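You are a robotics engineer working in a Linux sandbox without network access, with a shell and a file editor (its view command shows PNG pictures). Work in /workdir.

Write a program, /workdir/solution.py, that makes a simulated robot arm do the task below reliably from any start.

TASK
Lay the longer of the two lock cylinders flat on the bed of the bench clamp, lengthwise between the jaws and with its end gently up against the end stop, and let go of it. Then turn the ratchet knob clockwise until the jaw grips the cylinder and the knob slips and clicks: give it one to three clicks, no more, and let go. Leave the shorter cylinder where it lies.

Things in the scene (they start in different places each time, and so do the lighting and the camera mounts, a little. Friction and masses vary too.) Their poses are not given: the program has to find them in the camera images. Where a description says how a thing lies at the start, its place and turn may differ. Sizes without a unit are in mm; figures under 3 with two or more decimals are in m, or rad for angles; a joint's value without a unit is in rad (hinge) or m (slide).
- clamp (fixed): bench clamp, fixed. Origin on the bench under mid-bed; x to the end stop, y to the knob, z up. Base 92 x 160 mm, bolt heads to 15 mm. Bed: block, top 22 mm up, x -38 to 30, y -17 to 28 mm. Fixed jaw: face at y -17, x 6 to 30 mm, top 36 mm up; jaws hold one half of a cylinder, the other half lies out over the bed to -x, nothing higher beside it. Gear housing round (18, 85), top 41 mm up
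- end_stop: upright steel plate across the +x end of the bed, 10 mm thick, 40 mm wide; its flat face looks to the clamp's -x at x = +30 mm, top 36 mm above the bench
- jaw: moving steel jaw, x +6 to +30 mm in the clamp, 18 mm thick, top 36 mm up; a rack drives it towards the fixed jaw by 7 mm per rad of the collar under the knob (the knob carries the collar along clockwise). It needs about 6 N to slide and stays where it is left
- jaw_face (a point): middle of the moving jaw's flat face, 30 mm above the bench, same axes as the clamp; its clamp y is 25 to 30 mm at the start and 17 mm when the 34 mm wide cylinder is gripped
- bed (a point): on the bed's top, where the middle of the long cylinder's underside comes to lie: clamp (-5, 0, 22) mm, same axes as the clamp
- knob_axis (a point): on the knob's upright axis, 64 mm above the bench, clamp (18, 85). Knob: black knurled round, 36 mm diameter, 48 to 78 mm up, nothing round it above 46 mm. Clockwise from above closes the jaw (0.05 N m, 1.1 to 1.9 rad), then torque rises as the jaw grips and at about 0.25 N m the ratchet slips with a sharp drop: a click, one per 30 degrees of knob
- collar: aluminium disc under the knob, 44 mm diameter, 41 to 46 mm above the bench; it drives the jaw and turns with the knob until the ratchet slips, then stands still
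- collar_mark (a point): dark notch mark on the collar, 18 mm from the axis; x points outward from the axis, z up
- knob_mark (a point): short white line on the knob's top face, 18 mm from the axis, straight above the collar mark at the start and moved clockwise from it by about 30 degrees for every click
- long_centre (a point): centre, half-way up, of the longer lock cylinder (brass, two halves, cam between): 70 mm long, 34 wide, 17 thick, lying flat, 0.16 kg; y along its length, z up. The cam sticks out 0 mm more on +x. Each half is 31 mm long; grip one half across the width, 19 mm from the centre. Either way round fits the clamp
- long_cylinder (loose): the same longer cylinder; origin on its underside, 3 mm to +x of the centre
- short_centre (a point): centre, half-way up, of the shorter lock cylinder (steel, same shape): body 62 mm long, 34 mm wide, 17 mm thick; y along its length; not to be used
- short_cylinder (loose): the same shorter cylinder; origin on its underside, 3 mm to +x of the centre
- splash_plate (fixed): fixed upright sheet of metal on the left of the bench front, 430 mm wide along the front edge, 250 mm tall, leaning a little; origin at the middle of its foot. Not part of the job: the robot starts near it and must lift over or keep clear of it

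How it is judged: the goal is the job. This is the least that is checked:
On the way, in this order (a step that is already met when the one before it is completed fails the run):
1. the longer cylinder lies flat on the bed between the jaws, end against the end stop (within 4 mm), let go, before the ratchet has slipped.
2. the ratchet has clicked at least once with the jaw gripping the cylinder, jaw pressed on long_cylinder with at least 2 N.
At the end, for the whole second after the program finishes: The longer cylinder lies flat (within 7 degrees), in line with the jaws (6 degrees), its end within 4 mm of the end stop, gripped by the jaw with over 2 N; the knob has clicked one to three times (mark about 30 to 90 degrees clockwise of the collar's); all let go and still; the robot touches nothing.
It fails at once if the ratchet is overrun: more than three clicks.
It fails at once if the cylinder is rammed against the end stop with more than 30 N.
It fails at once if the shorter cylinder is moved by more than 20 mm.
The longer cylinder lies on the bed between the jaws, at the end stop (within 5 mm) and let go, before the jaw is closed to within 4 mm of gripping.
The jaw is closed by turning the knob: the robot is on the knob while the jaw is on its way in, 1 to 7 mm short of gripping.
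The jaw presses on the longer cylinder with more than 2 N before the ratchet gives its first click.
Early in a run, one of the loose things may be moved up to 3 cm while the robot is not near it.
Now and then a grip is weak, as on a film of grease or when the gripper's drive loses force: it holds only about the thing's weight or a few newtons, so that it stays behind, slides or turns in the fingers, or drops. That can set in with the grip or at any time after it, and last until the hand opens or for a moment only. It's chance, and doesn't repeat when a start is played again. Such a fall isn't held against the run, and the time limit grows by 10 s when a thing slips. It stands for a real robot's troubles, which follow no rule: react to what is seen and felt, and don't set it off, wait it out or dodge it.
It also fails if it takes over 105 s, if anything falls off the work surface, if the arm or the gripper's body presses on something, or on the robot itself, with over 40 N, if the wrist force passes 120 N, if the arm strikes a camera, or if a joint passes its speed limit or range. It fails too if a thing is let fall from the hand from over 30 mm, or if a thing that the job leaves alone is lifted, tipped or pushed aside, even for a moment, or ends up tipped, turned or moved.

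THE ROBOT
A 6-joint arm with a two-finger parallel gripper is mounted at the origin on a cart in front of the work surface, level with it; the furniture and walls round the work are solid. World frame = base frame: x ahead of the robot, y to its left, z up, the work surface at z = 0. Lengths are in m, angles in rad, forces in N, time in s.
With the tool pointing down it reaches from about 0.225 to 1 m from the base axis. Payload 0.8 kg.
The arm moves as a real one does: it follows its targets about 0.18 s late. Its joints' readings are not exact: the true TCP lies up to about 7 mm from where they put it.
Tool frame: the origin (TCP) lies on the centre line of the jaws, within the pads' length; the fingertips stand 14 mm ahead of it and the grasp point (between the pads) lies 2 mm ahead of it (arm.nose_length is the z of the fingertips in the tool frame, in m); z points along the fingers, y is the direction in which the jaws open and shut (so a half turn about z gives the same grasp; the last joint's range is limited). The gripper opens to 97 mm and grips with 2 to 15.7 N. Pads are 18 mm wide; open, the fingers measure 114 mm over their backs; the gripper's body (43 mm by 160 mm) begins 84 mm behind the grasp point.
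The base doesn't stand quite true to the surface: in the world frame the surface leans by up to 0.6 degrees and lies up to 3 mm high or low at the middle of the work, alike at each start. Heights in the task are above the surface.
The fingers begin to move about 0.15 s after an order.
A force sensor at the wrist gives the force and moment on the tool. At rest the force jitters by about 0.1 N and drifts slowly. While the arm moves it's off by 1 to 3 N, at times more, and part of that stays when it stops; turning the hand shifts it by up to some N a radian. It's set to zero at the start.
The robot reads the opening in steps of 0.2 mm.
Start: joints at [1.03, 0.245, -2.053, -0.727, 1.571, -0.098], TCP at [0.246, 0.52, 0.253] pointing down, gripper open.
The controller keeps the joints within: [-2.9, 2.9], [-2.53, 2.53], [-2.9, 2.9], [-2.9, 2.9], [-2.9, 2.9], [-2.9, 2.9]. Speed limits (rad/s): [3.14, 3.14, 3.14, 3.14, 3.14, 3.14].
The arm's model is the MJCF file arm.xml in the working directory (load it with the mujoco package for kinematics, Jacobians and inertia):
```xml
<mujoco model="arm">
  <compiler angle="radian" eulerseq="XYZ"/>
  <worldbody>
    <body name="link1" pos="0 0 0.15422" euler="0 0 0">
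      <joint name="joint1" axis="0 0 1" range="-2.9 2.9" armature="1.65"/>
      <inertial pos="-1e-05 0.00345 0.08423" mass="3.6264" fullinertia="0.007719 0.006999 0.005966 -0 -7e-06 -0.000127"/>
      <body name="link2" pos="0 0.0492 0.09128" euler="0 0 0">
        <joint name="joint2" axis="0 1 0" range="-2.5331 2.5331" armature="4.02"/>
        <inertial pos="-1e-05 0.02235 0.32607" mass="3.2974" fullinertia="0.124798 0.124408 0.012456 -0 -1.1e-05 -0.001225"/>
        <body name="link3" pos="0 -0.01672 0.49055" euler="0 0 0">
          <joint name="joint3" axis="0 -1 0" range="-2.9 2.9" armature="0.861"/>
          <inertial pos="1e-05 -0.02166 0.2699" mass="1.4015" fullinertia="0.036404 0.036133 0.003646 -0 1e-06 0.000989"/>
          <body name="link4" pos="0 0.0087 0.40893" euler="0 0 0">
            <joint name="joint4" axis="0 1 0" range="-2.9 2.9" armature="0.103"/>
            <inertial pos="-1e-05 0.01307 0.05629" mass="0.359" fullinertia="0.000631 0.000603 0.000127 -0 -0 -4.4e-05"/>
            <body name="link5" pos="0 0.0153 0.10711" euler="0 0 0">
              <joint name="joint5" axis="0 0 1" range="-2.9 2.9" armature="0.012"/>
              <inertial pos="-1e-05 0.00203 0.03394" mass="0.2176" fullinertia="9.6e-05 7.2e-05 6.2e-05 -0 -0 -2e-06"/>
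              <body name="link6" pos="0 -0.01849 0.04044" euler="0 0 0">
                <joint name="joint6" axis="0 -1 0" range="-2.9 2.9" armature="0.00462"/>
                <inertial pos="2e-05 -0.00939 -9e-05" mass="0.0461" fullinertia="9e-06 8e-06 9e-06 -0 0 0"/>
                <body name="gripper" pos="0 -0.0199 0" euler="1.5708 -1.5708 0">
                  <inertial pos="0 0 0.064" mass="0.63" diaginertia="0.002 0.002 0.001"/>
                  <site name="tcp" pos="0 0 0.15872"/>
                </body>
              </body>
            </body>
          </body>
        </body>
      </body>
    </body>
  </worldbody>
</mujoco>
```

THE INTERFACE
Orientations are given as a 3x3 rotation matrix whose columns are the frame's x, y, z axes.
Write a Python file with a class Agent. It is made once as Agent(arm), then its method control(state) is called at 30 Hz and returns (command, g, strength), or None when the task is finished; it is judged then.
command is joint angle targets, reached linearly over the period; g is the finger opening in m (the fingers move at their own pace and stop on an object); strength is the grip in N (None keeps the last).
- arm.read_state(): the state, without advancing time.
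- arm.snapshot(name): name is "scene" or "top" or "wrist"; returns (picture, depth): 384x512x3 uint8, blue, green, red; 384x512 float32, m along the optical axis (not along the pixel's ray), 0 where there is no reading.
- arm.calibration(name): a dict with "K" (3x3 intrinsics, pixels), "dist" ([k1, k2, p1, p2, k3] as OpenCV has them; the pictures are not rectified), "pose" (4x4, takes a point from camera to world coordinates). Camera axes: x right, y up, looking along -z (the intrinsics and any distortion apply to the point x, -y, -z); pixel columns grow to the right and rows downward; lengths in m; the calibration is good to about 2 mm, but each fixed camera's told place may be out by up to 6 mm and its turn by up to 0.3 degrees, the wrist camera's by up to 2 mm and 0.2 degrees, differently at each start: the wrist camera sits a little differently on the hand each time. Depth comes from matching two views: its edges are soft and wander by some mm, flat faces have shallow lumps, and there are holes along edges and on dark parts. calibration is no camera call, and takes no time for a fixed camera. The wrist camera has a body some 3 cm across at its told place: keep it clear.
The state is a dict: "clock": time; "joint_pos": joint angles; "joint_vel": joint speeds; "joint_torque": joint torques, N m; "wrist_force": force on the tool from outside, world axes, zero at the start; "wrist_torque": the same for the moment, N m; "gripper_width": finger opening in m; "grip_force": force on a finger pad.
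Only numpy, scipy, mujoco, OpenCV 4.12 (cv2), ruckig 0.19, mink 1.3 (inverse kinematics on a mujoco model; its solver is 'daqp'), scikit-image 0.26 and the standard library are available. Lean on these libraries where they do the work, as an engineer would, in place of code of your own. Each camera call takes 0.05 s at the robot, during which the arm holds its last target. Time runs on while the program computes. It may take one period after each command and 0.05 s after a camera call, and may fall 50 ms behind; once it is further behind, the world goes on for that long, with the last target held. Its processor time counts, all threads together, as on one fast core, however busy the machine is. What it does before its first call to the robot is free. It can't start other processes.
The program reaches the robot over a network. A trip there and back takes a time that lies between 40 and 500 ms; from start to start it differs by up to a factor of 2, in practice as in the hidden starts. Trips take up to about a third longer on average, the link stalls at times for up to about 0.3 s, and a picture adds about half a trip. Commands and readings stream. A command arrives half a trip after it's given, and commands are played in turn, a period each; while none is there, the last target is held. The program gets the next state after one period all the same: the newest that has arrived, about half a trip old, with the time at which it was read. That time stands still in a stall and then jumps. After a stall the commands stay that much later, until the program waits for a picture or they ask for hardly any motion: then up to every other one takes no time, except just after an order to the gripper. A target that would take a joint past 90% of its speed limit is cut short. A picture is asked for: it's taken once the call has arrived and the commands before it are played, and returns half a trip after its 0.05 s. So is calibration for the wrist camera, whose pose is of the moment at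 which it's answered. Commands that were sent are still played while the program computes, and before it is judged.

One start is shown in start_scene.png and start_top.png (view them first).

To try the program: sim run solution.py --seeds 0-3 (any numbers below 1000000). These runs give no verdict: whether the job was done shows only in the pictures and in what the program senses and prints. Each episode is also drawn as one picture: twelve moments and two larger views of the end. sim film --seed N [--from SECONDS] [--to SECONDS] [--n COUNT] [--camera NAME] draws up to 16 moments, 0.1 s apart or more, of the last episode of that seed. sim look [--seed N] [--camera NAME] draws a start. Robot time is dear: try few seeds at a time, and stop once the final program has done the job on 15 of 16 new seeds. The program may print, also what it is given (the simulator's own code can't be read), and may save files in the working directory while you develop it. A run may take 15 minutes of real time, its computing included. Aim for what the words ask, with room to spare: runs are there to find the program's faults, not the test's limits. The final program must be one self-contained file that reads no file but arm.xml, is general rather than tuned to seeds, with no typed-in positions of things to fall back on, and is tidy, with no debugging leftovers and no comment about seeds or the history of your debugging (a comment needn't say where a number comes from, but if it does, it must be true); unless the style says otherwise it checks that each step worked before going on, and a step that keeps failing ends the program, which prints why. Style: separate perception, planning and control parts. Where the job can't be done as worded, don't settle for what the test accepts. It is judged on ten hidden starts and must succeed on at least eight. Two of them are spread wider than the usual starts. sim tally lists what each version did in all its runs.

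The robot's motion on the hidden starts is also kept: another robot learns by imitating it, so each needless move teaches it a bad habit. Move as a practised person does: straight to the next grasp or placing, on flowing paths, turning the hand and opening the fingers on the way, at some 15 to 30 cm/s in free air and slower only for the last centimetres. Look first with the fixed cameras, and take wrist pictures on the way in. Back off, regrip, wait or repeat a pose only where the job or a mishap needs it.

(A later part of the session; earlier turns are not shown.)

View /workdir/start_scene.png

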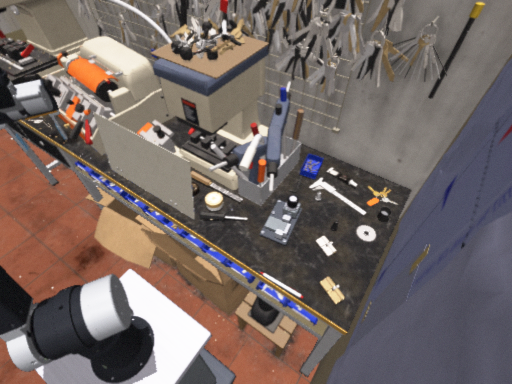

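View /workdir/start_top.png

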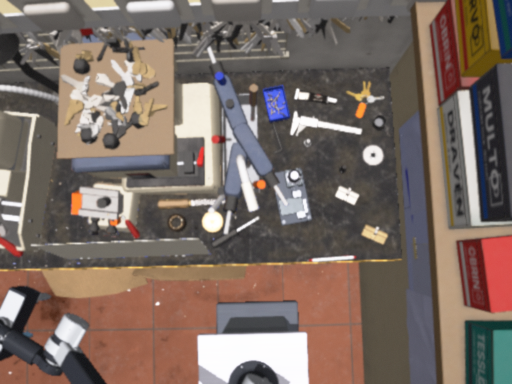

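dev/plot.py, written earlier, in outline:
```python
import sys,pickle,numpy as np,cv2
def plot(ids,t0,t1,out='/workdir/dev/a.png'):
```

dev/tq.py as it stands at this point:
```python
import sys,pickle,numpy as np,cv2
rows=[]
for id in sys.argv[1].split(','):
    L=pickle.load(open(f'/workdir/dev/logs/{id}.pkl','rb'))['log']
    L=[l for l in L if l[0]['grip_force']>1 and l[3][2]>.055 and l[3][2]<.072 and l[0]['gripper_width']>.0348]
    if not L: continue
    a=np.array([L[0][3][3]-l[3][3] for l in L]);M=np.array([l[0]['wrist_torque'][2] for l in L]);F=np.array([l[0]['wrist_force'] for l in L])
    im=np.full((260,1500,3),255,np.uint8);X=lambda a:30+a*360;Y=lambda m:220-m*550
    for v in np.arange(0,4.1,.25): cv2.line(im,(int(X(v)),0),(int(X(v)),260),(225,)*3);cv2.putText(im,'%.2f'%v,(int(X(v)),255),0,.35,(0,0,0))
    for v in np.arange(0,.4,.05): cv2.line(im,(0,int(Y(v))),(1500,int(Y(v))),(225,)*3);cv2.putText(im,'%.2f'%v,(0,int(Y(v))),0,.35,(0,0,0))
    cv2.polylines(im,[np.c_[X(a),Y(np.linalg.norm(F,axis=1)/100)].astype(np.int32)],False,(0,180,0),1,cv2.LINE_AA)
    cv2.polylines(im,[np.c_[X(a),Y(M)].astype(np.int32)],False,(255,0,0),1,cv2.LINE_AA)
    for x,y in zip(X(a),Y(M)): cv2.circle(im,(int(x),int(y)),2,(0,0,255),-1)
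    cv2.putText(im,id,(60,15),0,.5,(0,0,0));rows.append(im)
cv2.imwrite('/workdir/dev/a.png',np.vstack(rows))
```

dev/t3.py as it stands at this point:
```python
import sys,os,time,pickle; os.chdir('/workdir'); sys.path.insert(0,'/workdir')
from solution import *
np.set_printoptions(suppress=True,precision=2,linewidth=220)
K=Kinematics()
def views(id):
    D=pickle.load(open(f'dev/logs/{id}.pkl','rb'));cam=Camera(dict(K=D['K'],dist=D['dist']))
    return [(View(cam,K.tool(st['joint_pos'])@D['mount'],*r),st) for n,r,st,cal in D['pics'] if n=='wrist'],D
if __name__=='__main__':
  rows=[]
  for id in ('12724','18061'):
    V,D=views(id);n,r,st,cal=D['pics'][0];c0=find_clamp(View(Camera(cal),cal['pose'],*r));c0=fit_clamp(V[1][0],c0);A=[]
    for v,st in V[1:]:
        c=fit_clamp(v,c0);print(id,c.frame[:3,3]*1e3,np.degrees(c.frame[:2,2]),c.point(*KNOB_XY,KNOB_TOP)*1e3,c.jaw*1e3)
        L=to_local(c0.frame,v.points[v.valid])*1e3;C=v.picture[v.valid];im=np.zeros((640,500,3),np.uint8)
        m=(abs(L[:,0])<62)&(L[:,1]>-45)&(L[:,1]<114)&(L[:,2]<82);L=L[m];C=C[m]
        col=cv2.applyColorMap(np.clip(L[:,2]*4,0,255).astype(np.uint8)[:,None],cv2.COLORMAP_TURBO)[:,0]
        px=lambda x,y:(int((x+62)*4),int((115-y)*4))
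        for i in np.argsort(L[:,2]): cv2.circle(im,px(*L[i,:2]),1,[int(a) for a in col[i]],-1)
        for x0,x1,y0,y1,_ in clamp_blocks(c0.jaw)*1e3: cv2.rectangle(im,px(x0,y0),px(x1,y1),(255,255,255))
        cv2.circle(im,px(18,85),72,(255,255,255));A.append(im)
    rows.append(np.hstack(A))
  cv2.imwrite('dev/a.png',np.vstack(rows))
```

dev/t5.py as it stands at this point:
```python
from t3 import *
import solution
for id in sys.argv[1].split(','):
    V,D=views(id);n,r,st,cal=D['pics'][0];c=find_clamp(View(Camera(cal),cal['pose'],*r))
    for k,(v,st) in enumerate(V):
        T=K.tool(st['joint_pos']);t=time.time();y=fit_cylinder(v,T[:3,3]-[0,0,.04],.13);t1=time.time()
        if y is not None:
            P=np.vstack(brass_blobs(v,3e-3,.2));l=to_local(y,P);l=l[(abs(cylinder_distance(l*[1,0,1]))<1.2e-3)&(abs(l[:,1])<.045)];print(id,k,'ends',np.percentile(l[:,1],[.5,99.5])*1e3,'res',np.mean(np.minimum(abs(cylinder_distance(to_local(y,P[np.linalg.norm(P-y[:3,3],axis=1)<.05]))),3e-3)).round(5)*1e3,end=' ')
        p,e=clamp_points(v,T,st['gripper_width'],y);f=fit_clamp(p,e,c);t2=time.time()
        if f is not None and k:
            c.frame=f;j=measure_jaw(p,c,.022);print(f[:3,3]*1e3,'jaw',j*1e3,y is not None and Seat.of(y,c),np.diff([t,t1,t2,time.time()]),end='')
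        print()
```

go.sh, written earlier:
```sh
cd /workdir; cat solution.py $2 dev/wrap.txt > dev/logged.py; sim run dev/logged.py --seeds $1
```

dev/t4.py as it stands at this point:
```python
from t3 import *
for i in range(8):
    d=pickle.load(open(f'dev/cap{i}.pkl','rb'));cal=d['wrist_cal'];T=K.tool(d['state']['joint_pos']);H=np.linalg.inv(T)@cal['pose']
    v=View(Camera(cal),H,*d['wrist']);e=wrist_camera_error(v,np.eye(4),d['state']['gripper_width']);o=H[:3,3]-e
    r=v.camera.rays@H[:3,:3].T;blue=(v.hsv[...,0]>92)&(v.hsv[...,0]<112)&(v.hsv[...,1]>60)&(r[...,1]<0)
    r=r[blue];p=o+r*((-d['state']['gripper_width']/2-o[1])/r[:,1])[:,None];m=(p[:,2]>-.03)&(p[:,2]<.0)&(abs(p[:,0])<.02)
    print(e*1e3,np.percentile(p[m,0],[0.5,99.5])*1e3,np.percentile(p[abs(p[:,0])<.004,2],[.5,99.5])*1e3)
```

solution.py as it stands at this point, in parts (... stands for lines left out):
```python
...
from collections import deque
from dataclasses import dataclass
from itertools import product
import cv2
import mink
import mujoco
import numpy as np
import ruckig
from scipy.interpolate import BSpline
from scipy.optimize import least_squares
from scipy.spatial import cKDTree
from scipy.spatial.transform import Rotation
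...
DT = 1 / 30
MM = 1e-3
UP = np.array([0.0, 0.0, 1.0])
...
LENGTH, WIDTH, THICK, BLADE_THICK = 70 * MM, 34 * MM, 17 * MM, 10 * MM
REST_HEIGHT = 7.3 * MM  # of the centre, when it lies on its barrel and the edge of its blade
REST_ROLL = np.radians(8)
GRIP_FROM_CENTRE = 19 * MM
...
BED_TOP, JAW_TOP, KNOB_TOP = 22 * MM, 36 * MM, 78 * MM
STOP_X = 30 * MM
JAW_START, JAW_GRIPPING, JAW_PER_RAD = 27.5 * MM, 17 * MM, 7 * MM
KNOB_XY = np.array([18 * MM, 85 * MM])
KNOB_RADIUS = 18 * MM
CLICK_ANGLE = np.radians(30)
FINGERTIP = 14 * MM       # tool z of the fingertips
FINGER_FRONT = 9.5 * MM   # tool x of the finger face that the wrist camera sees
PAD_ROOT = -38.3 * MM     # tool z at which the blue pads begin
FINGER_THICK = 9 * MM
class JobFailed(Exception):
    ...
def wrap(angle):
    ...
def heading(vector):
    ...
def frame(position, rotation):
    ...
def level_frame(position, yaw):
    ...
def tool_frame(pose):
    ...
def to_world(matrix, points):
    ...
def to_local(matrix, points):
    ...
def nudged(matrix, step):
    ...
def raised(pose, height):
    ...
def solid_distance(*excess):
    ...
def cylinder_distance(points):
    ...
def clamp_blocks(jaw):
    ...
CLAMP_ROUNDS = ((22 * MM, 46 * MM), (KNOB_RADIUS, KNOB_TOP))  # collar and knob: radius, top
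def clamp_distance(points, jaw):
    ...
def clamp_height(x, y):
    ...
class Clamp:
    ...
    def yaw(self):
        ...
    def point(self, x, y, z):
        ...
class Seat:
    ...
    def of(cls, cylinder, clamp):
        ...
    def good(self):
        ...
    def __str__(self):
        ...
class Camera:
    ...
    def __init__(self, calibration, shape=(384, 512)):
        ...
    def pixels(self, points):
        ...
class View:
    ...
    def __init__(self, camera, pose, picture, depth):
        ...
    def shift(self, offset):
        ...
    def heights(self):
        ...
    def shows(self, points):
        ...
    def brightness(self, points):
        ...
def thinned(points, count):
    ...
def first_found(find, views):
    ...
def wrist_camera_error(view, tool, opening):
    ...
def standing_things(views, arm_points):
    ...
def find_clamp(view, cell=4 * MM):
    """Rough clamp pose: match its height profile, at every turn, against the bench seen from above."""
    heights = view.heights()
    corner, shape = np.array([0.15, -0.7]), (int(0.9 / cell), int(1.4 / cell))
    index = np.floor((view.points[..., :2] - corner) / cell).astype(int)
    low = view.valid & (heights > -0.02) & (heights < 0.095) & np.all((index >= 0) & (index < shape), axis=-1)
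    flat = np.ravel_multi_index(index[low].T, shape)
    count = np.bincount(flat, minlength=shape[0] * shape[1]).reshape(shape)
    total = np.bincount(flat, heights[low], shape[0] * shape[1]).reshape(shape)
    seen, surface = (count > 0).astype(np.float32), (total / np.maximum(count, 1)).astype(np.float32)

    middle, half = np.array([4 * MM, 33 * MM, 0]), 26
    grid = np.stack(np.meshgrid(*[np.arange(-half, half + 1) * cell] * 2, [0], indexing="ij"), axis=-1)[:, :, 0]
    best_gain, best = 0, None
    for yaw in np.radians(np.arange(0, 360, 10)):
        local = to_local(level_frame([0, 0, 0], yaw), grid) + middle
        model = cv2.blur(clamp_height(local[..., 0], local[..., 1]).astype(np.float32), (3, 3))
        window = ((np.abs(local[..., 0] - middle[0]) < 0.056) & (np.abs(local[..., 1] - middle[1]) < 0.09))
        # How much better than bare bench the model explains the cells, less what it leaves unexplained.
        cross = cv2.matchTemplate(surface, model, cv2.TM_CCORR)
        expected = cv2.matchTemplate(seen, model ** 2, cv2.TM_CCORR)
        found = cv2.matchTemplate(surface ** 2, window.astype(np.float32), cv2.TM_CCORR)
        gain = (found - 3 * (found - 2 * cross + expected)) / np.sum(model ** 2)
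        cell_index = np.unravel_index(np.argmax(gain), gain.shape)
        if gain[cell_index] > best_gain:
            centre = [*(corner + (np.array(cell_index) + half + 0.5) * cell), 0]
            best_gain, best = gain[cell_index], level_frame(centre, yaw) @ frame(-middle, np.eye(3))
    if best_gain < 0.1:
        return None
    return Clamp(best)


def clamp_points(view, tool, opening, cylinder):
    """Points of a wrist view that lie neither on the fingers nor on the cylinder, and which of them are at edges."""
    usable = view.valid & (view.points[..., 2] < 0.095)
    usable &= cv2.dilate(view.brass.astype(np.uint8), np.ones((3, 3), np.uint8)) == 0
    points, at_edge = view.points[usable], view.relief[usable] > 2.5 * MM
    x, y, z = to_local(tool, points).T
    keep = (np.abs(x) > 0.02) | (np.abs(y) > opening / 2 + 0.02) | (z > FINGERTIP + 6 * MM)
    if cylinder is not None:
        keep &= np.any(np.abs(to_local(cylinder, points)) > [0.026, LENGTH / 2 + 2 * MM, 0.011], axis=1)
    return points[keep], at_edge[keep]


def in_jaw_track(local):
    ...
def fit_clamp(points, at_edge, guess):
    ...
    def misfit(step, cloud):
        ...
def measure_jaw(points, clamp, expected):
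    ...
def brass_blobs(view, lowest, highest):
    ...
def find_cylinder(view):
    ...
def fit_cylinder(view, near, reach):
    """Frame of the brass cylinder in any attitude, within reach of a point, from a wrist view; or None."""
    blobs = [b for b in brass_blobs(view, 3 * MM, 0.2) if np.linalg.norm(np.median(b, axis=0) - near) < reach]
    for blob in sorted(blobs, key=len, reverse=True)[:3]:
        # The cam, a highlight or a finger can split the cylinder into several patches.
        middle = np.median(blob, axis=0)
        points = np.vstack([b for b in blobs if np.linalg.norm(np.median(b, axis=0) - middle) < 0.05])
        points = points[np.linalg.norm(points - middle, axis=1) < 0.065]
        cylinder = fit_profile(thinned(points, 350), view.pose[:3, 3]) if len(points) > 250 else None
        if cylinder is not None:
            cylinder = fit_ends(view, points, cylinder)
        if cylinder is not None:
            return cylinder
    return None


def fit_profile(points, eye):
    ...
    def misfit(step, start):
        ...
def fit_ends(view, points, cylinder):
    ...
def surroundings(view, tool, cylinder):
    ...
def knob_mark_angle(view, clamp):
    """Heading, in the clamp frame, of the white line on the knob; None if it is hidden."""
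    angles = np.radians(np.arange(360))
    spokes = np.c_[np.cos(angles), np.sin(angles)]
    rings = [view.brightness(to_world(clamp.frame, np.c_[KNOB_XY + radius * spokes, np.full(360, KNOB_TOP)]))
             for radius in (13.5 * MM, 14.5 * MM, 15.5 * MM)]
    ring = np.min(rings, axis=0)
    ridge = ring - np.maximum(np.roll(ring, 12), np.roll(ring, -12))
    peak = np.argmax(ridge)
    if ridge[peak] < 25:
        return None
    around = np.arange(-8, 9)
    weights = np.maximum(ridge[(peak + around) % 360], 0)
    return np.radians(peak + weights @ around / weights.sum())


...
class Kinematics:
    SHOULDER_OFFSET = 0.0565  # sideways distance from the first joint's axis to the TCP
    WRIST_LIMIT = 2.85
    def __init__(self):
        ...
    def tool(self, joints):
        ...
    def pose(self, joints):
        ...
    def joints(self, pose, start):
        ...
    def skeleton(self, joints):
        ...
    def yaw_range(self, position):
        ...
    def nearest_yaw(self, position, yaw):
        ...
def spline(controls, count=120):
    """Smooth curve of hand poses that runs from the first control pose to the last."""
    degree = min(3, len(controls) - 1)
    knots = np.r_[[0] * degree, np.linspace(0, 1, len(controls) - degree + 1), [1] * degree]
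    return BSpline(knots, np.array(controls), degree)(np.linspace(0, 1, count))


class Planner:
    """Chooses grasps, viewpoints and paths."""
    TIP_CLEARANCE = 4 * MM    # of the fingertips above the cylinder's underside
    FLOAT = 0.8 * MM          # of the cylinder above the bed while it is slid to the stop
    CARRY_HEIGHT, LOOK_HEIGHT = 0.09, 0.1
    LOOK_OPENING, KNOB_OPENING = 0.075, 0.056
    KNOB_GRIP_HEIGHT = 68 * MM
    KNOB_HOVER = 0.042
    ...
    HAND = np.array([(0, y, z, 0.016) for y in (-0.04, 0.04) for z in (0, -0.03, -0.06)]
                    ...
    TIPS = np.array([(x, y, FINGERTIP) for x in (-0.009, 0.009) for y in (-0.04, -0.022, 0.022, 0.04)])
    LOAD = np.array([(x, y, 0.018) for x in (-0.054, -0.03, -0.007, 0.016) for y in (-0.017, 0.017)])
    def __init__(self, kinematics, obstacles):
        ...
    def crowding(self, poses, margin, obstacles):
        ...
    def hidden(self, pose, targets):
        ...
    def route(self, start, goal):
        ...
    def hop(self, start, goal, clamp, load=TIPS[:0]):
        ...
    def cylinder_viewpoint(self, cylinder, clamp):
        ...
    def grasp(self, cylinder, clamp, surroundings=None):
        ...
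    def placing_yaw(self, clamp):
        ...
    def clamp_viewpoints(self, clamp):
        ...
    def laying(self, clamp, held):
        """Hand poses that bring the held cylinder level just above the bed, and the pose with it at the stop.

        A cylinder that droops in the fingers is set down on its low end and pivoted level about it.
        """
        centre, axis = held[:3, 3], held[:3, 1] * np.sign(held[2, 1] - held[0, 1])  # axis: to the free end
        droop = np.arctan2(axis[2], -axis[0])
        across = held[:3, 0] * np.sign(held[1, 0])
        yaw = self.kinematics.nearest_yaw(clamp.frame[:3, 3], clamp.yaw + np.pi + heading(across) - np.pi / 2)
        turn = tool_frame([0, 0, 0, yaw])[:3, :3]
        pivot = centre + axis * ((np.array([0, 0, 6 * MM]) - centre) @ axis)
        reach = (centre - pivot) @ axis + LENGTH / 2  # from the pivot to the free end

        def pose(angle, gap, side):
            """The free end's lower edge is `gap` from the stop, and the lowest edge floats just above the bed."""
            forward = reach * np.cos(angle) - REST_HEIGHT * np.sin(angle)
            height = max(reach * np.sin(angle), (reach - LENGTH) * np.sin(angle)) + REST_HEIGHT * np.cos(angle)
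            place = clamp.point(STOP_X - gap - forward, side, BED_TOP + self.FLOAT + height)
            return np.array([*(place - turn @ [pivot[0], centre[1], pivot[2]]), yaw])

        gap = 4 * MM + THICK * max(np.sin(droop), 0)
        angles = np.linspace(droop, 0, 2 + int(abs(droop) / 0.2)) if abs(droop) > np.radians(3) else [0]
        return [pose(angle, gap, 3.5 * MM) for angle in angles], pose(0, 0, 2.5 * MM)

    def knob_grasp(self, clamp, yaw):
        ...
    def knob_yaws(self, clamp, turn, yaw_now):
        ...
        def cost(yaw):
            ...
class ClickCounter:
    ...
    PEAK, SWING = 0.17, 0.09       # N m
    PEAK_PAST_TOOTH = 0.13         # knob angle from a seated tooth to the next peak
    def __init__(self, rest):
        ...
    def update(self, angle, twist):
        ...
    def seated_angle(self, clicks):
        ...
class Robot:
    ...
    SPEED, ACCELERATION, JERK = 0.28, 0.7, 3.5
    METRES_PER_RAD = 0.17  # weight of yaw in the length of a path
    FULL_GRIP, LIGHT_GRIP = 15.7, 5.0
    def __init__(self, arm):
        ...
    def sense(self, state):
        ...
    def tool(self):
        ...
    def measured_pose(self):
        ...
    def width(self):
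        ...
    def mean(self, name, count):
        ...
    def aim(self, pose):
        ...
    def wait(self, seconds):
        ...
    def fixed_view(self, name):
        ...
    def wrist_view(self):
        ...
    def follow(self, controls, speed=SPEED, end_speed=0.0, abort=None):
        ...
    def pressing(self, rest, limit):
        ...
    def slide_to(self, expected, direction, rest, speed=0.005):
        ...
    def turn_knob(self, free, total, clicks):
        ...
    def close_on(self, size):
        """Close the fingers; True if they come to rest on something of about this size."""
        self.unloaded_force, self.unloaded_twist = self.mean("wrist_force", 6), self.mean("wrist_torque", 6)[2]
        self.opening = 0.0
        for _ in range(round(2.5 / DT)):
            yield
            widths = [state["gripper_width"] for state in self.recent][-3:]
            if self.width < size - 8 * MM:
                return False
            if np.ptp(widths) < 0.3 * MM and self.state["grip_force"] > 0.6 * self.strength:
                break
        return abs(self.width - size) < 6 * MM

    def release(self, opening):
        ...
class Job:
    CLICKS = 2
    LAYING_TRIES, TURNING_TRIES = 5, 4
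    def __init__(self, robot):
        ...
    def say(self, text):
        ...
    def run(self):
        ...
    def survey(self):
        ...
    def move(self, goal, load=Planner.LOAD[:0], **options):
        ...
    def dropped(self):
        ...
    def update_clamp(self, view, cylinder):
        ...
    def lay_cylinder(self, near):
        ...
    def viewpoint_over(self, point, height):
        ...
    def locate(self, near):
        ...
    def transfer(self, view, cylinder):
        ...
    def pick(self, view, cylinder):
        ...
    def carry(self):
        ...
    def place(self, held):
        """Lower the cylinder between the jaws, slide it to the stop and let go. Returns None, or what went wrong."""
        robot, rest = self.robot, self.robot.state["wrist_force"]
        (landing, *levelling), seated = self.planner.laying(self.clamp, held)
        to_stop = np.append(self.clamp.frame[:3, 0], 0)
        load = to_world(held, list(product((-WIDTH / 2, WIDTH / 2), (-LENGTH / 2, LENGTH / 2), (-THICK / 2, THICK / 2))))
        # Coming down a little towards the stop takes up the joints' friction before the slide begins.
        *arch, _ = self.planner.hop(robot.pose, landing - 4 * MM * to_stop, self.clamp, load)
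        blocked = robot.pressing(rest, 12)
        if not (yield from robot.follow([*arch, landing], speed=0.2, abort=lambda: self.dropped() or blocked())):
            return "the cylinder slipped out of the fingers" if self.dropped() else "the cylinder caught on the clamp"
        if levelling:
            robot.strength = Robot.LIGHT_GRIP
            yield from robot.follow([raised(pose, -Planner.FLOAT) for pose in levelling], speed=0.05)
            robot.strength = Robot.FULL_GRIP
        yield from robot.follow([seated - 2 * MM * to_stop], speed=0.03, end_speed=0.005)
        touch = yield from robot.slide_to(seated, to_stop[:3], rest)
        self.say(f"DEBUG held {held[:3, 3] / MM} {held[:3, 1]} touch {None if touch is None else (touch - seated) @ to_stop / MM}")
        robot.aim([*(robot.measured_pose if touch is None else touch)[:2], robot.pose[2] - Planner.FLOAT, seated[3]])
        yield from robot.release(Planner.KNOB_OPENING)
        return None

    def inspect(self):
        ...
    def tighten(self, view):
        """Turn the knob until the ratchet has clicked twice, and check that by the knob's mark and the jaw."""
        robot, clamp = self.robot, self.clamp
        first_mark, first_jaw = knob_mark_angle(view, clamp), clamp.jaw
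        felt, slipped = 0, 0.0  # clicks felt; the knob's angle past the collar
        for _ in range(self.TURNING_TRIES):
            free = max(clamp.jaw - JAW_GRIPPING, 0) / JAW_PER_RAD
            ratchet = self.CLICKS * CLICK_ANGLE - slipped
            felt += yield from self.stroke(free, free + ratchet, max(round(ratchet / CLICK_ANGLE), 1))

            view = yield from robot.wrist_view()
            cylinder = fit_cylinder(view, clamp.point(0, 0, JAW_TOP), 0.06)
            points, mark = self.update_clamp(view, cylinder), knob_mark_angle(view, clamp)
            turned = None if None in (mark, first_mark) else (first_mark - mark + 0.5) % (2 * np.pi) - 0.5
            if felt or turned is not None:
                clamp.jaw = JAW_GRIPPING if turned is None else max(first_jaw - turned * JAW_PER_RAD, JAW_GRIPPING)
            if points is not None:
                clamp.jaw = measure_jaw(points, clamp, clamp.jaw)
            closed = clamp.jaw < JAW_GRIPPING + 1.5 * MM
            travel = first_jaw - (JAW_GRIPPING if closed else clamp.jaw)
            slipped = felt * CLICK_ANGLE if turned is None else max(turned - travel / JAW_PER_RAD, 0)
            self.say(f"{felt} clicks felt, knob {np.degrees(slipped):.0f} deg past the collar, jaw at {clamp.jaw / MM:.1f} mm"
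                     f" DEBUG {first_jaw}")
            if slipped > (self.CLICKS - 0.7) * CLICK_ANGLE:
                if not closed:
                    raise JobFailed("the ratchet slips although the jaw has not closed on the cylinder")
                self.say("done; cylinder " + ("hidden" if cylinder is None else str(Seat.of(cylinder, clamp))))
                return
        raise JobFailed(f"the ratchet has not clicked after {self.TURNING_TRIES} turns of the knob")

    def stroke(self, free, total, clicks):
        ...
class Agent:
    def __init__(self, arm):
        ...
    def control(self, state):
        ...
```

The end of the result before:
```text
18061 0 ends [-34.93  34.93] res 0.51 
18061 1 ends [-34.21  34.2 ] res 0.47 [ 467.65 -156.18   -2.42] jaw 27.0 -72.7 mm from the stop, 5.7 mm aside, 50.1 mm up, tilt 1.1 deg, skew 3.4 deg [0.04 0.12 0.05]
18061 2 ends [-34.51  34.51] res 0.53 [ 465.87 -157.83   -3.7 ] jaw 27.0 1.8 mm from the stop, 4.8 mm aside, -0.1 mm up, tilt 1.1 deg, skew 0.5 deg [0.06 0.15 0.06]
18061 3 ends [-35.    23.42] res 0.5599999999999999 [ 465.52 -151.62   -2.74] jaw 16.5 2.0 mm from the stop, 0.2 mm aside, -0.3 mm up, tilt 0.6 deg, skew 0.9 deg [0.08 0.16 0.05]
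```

```bash
cd /workdir; bash dev/go.sh 0-3
```

```text
seed 0: ran (19.79 s, 0.66 s of it while the program computed)
  peaks (forces smoothed over 0.04 s; joint_speed as a share of its limit): {'wrist_N': 23.01, 'joint_speed': 0.45}
  printed:
    log 98787
     10.5 s: DEBUG held [-17.96     0.2408  10.4134] [ 0.9999  0.0091 -0.0046] touch 0.6779241290986022
     12.4 s: cylinder laid: -0.1 mm from the stop, 3.9 mm aside, -0.2 mm up, tilt 0.9 deg, skew 1.0 deg
     18.1 s: 2 clicks felt, knob 61 deg past the collar, jaw at 16.5 mm DEBUG 0.026000000000000002
     18.1 s: done; cylinder hidden
seed 1: ran (20.55 s, 0.39 s of it while the program computed)
  peaks (forces smoothed over 0.04 s; joint_speed as a share of its limit): {'wrist_N': 16.8, 'joint_speed': 0.45}
  printed:
    log 96328
     11.2 s: DEBUG held [-17.5489   0.3051  10.0698] [-1.     -0.0044  0.0079] touch 0.6400642220044188
     13.2 s: cylinder laid: -0.4 mm from the stop, 0.5 mm aside, -0.2 mm up, tilt 0.7 deg, skew 0.5 deg
     19.1 s: 2 clicks felt, knob 60 deg past the collar, jaw at 16.2 mm DEBUG 0.0285
     19.1 s: done; cylinder -0.8 mm from the stop, 0.1 mm aside, -0.1 mm up, tilt 0.8 deg, skew 0.1 deg
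seed 2: ran (21.64 s, 0.67 s of it while the program computed)
  peaks (forces smoothed over 0.04 s; joint_speed as a share of its limit): {'wrist_N': 35.72, 'joint_speed': 0.45}
  printed:
    log 60474
     11.7 s: DEBUG held [-17.6353   0.314   16.3236] [ 0.9817  0.0037 -0.1902] touch -2.9142572792001262
     13.7 s: cylinder laid: 1.8 mm from the stop, 6.2 mm aside, -0.3 mm up, tilt 0.2 deg, skew 3.7 deg
     19.9 s: 2 clicks felt, knob 61 deg past the collar, jaw at 16.2 mm DEBUG 0.02675
     19.9 s: done; cylinder hidden
seed 3: ran (21.17 s, 0.42 s of it while the program computed)
  peaks (forces smoothed over 0.04 s; joint_speed as a share of its limit): {'wrist_N': 20.15, 'joint_speed': 0.45}
  printed:
    log 12724
     11.1 s: DEBUG held [-17.646    0.2899  10.273 ] [-0.9999  0.0072  0.0132] touch 1.091922783586728
     13.3 s: cylinder laid: -0.2 mm from the stop, 0.3 mm aside, -0.1 mm up, tilt 0.8 deg, skew 0.4 deg
     19.6 s: 2 clicks felt, knob 61 deg past the collar, jaw at 16.8 mm DEBUG 0.029750000000000002
     19.6 s: done; cylinder -0.9 mm from the stop, 0.4 mm aside, -0.2 mm up, tilt 0.9 deg, skew 0.1 deg
seed 0 drawn, picture: /workdir/pics/film_16_0.png
seed 1 drawn, picture: /workdir/pics/film_16_1.png
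seed 2 drawn, picture: /workdir/pics/film_16_2.png
seed 3 drawn, picture: /workdir/pics/film_16_3.png
4 run
```

```bash
cd /workdir; python dev/plot.py 98787,60474,12724 5 20; cp dev/a.png dev/c.png; python -c "
import sys; sys.path.insert(0,'dev'); import plot; plot.pics(['98787','96328','60474'])"; cd dev; python tq.py 98787,96328,60474,12724
```

View /workdir/dev/c.png

View /workdir/dev/b.png

View /workdir/dev/a.png

View /workdir/pics/film_16_1.png

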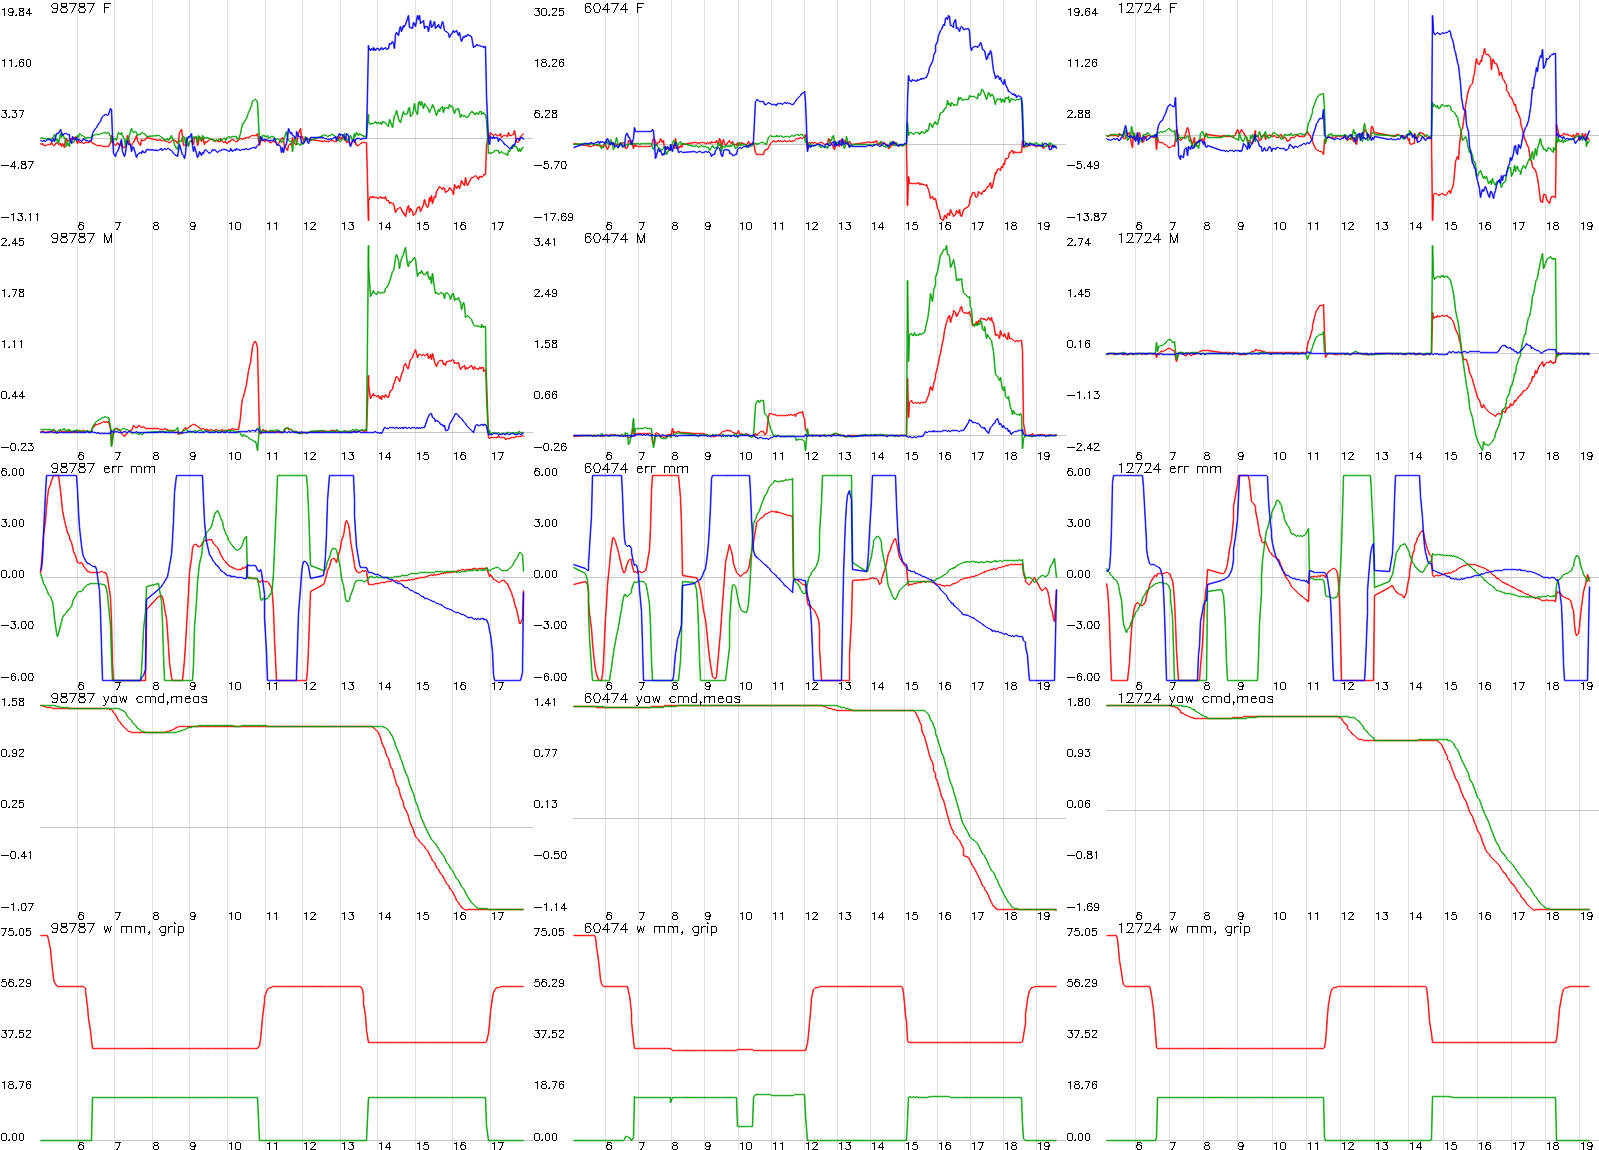

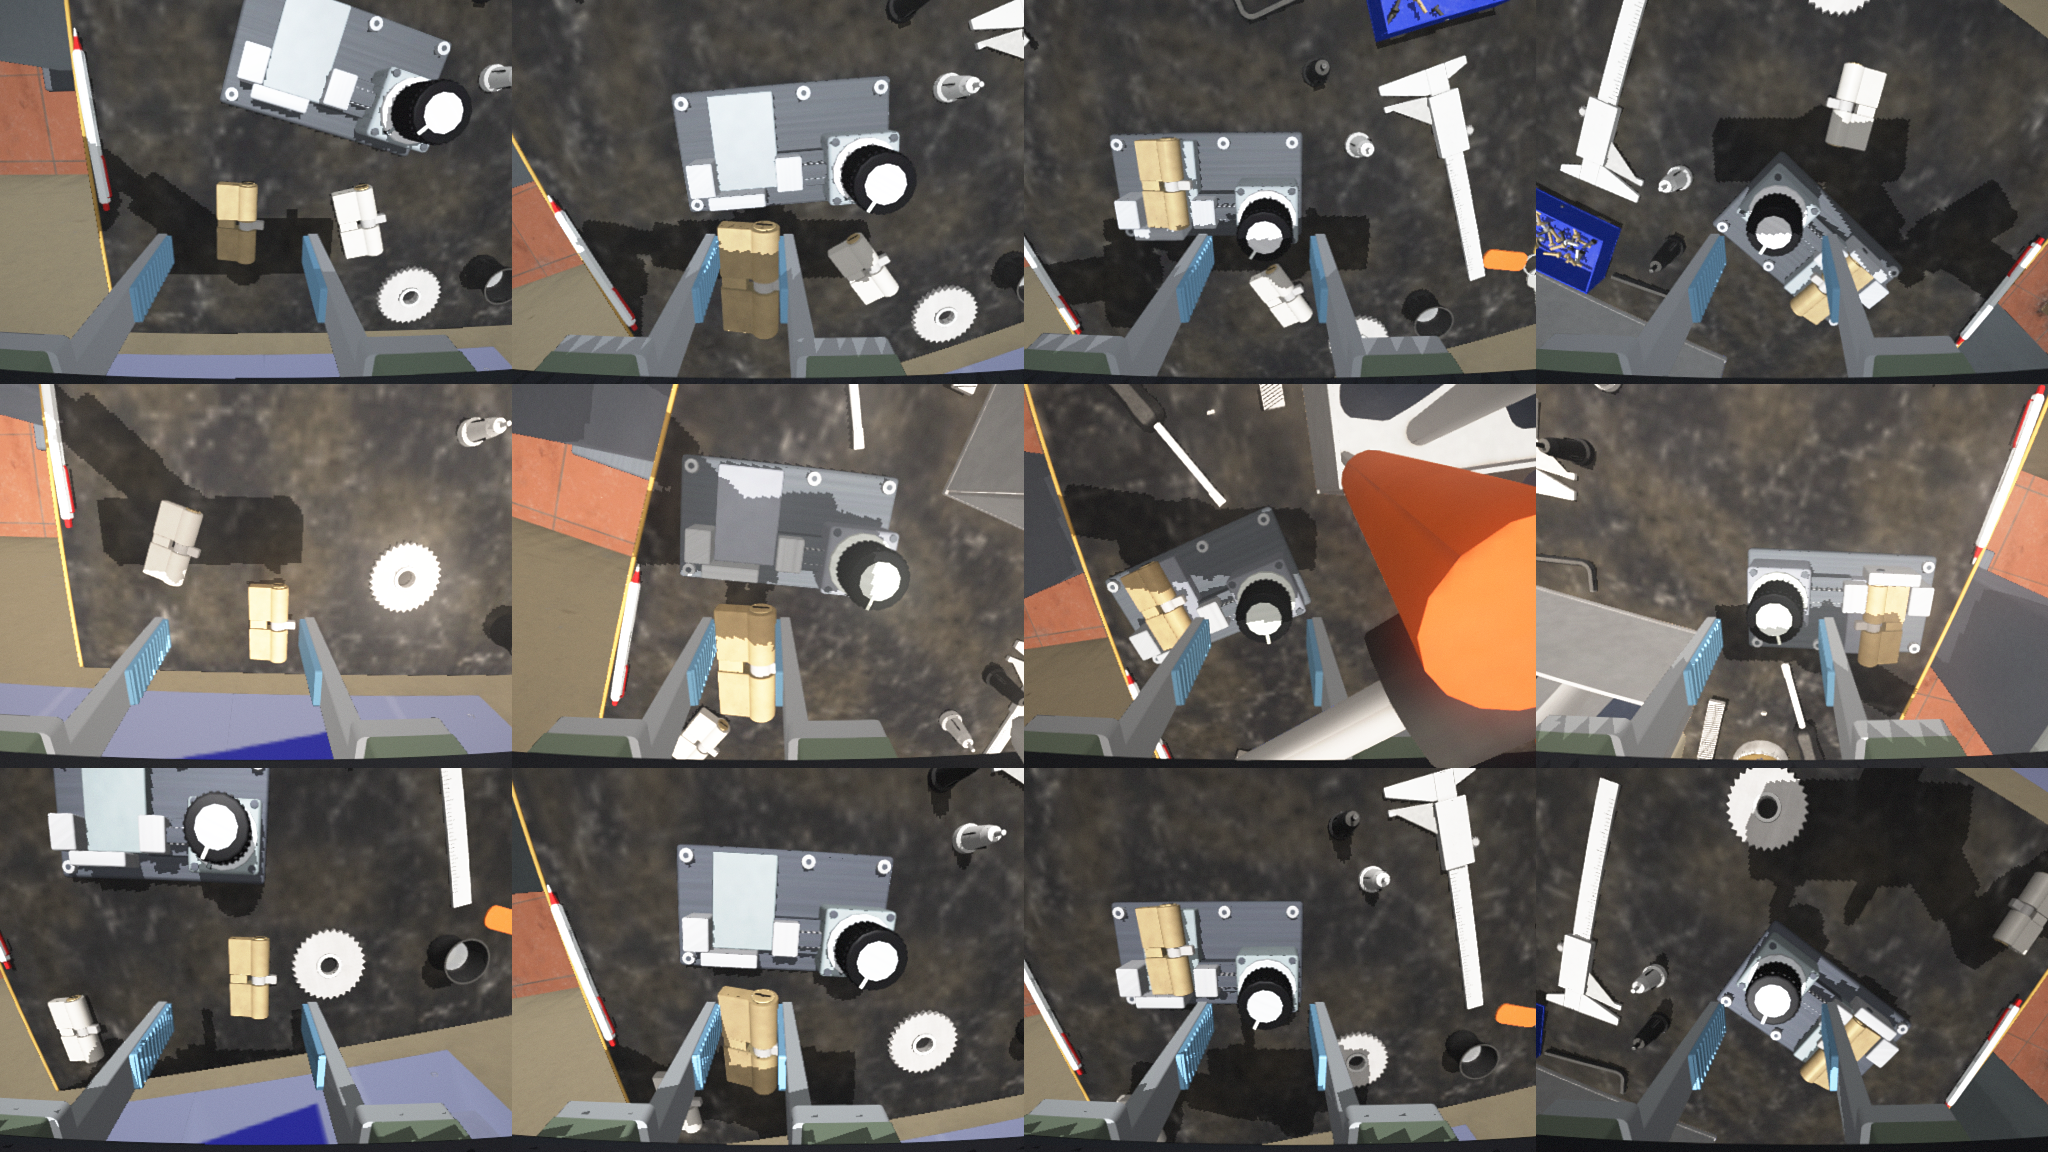

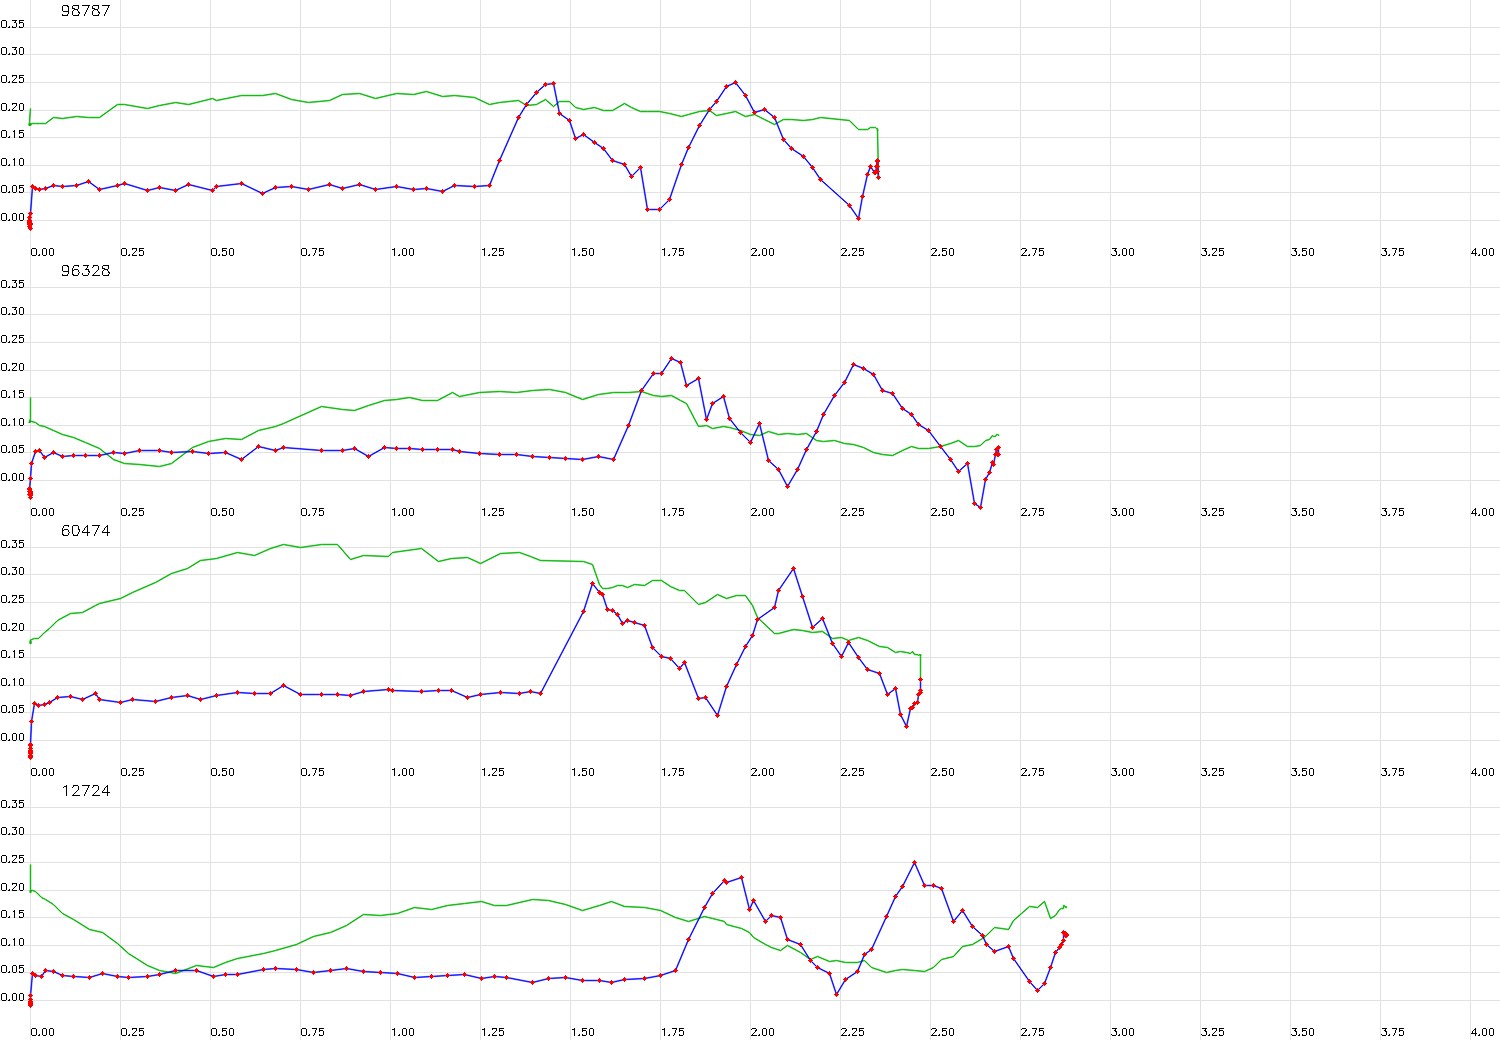

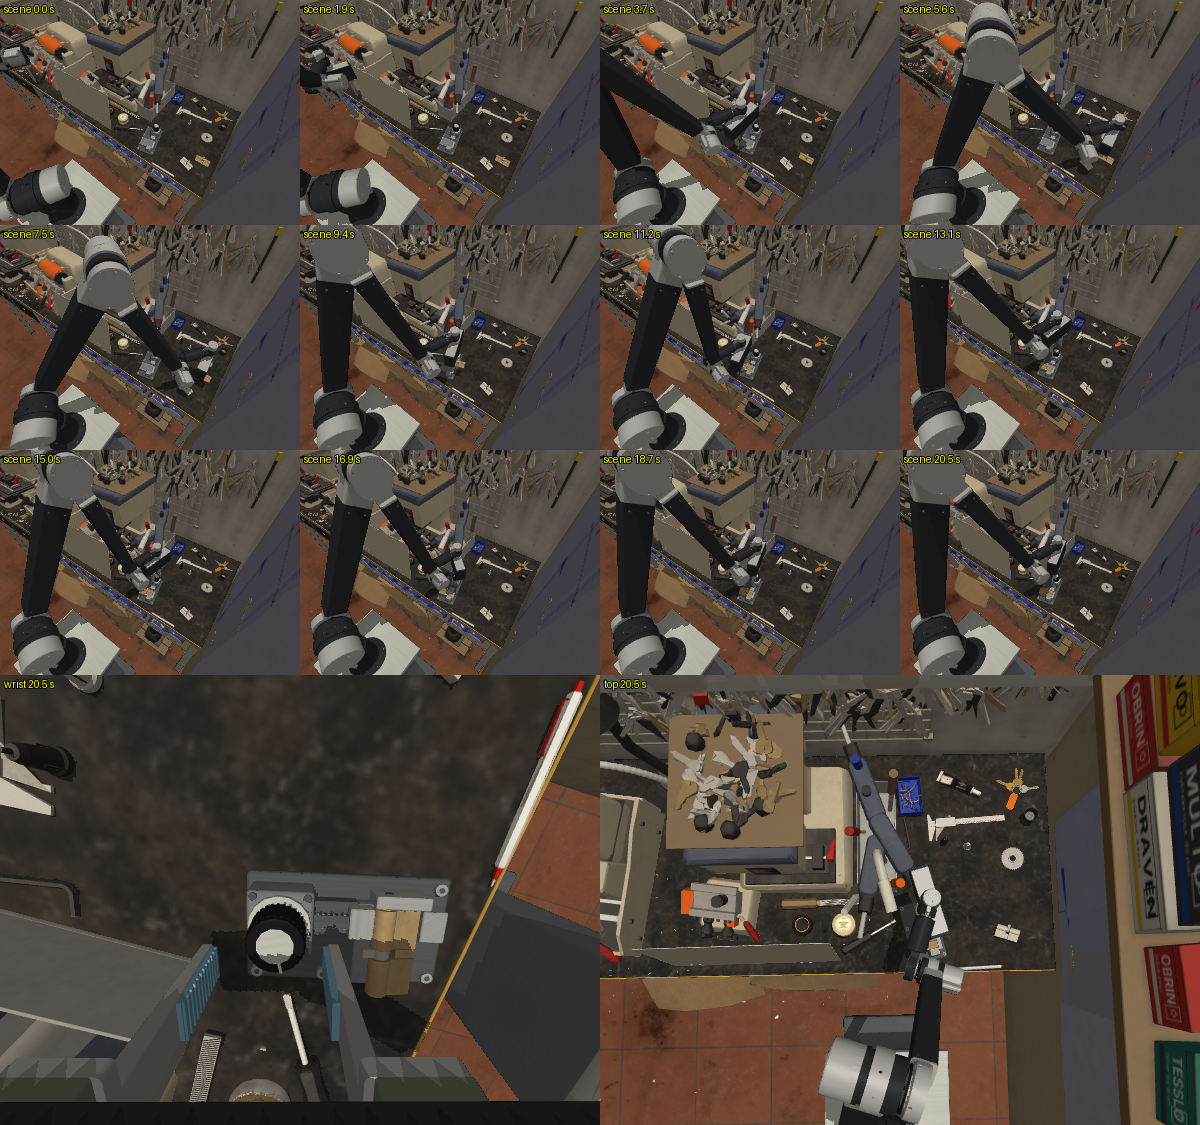

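```bash
cd /workdir; cat > dev/ed.py <<'E'
s=open('/workdir/solution.py').read()
def rep(a,b):
    global s
    assert s.count(a)==1,(s.count(a),a); s=s.replace(a,b); open('/workdir/solution.py','w').write(s)
def between(a,b,new):
    global s
    i=s.index(a); j=s.index(b,i); s=s[:i]+new+s[j:]; open('/workdir/solution.py','w').write(s)
E
cd dev; python - <<'E'
from ed import *
between("    best_gain, best = 0, None\n    for yaw in np.radians","def clamp_points(",'''
    def match(yaw):
        """Best place for one turn, scored by the share of the relief that the model explains, less its misses."""
        local = to_local(level_frame([0, 0, 0], yaw), grid) + middle
        model = cv2.blur(clamp_height(local[..., 0], local[..., 1]).astype(np.float32), (3, 3))
        window = (np.abs(local[..., 0] - middle[0]) < 0.056) & (np.abs(local[..., 1] - middle[1]) < 0.09)
        cross = cv2.matchTemplate(surface, model, cv2.TM_CCORR)
        expected = cv2.matchTemplate(seen, model ** 2, cv2.TM_CCORR)
        found = cv2.matchTemplate(surface ** 2, window.astype(np.float32), cv2.TM_CCORR)
        score = (found - 3 * (found - 2 * cross + expected)) / np.sum(model ** 2)
        best = np.unravel_index(np.argmax(score), score.shape)
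        return score[best], yaw, *(corner + (np.array(best) + half + 0.5) * cell)

    _, yaw, _, _ = max(map(match, np.radians(np.arange(0, 360, 12))))
    score, yaw, x, y = max(map(match, yaw + np.radians(np.arange(-6, 7, 2))))
    return Clamp(level_frame([x, y, 0], yaw) @ frame(-middle, np.eye(3))) if score > 0.1 else None


''')
rep("axis=0) - middle) < 0.05])","axis=0) - middle) < 0.062])")
rep("points - middle, axis=1) < 0.065]","points - middle, axis=1) < 0.075]")
rep("""speed=0.05)
            robot.strength = Robot.FULL_GRIP
""","""speed=0.05)
""")
rep("robot.strength = Robot.LIGHT_GRIP\n","robot.strength = Robot.LIGHT_GRIP  # so that the cylinder can pivot between the pads\n")
rep("        self.opening = 0.0\n","        self.opening, self.strength = 0.0, self.FULL_GRIP\n")
rep("[pose(angle, gap, 3.5 * MM) for angle in angles], pose(0, 0, 2.5 * MM)","[pose(angle, gap) for angle in angles], pose(0, 0)")
rep("def pose(angle, gap, side):","def pose(angle, gap):")
rep("STOP_X - gap - forward, side, BED_TOP","STOP_X - gap - forward, self.SIDE, BED_TOP")
rep("    CARRY_HEIGHT, LOOK","    SIDE = 3.7 * MM           # clamp y at which it has room on both sides\n    CARRY_HEIGHT, LOOK")
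rep('''    rings = [view.brightness(to_world(clamp.frame, np.c_[KNOB_XY + radius * spokes, np.full(360, KNOB_TOP)]))
             for radius in (13.5 * MM, 14.5 * MM, 15.5 * MM)]
    ring = np.min(rings, axis=0)
''','''    circles = [to_world(clamp.frame, np.c_[KNOB_XY + radius * spokes, np.full(360, KNOB_TOP)])
               for radius in (13.5 * MM, 14.5 * MM, 15.5 * MM)]
    ring = np.min([view.brightness(circle) for circle in circles], axis=0)
''')
rep("    peak = np.argmax(ridge)\n","    ridge[~view.shows(circles[1])] = 0\n    peak = np.argmax(ridge)\n")
rep('''            slipped = felt * CLICK_ANGLE if turned is None else max(turned - travel / JAW_PER_RAD, 0)
''','''            if turned is None:
                slipped = felt * CLICK_ANGLE
            else:  # a slip of the fingers can feel like one click
                slipped = max(turned - travel / JAW_PER_RAD, (felt - 1) * CLICK_ANGLE, 0)
''')
E
cat > t6.py <<'E'
from t3 import *
import solution,glob
for i in range(8):
    d=pickle.load(open(f'dev/cap{i}.pkl','rb'))
    V=[View(Camera(d[n+'_cal']),d[n+'_cal']['pose'],*d[n]) for n in ('top','scene')]
    for v in V:
        c=find_clamp(v);y=find_cylinder(v);print(c and (c.frame[:2,3]*1e3,round(np.degrees(c.yaw))),None if y is None else y[:2,3]*1e3,end=' | ')
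    print()
E
python t6.py; python t5.py 98787,60474
```

```text
(array([ 525.38, -185.06]), -106) [ 480.32 -323.12] | (array([ 521.38, -189.06]), -106) [ 475.63 -323.39] | 
(array([423.18, -99.25]), -74) [ 504.45 -376.95] | (array([ 427.18, -107.25]), -74) [ 513.21 -380.29] | 
(array([ 471., -166.]), -90) [ 436.97 -348.38] | (array([ 471., -158.]), -90) [ 439.37 -339.94] | 
(array([ 509.38, -209.06]), -106) [ 564.76 -370.23] | (array([ 504.95, -206.14]), -104) [ 562.15 -362.56] | 
(array([ 468.95, -154.14]), -104) [ 415.01 -269.2 ] | (array([ 472.95, -154.14]), -104) [ 420.55 -267.43] | 
(array([ 464.2 , -140.33]), -100) [ 561.69 -394.83] | (array([ 455.6 , -142.57]), -96) [ 557.54 -390.82] | 
(array([ 471.6 , -138.57]), -96) [ 476.87 -387.67] | (array([ 479.88, -137.45]), -98) [ 482.83 -383.1 ] | 
(array([ 495.6 , -142.57]), -96) [ 601.2 -366.2] | (array([ 499.36, -139.71]), -94) [ 606.61 -361.61] | 
98787 0 ends [-34.42  34.42] res 0.5 
98787 1 ends [-34.3   34.32] res 0.5 [ 518.86 -186.3    -2.39] jaw 26.000000000000004 -73.1 mm from the stop, 4.2 mm aside, 51.0 mm up, tilt 0.9 deg, skew 4.8 deg [0.05 0.13 0.05]
98787 2 ends [-34.59  34.59] res 0.57 [ 517.49 -187.94   -3.2 ] jaw 25.750000000000004 0.1 mm from the stop, 3.9 mm aside, -0.2 mm up, tilt 0.8 deg, skew 0.8 deg [0.06 0.14 0.05]
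98787 3 ends [-34.59  34.59] res 0.6 [ 516.9  -187.23   -2.7 ] jaw 16.5 -0.4 mm from the stop, 0.3 mm aside, -0.2 mm up, tilt 1.2 deg, skew 0.2 deg [0.3  0.12 0.03]
60474 0 ends [-34.63  34.63] res 0.51 
60474 1 ends [-34.53  34.68] res 0.48000000000000004 [ 496.1  -210.21   -3.14] jaw 27.5 -77.2 mm from the stop, 17.6 mm aside, 46.9 mm up, tilt 14.2 deg, skew 3.2 deg [0.05 0.1  0.03]
60474 2 ends [-34.59  34.59] res 0.54 [ 495.92 -212.52   -4.06] jaw 26.75 1.9 mm from the stop, 6.3 mm aside, -0.2 mm up, tilt 0.2 deg, skew 3.7 deg [0.04 0.1  0.04]
60474 3 ends [-34.25  34.25] res 0.63 [ 494.69 -211.39   -2.14] jaw 16.75 1.1 mm from the stop, 0.4 mm aside, -0.3 mm up, tilt 1.0 deg, skew 0.2 deg [0.04 0.14 0.06]
```

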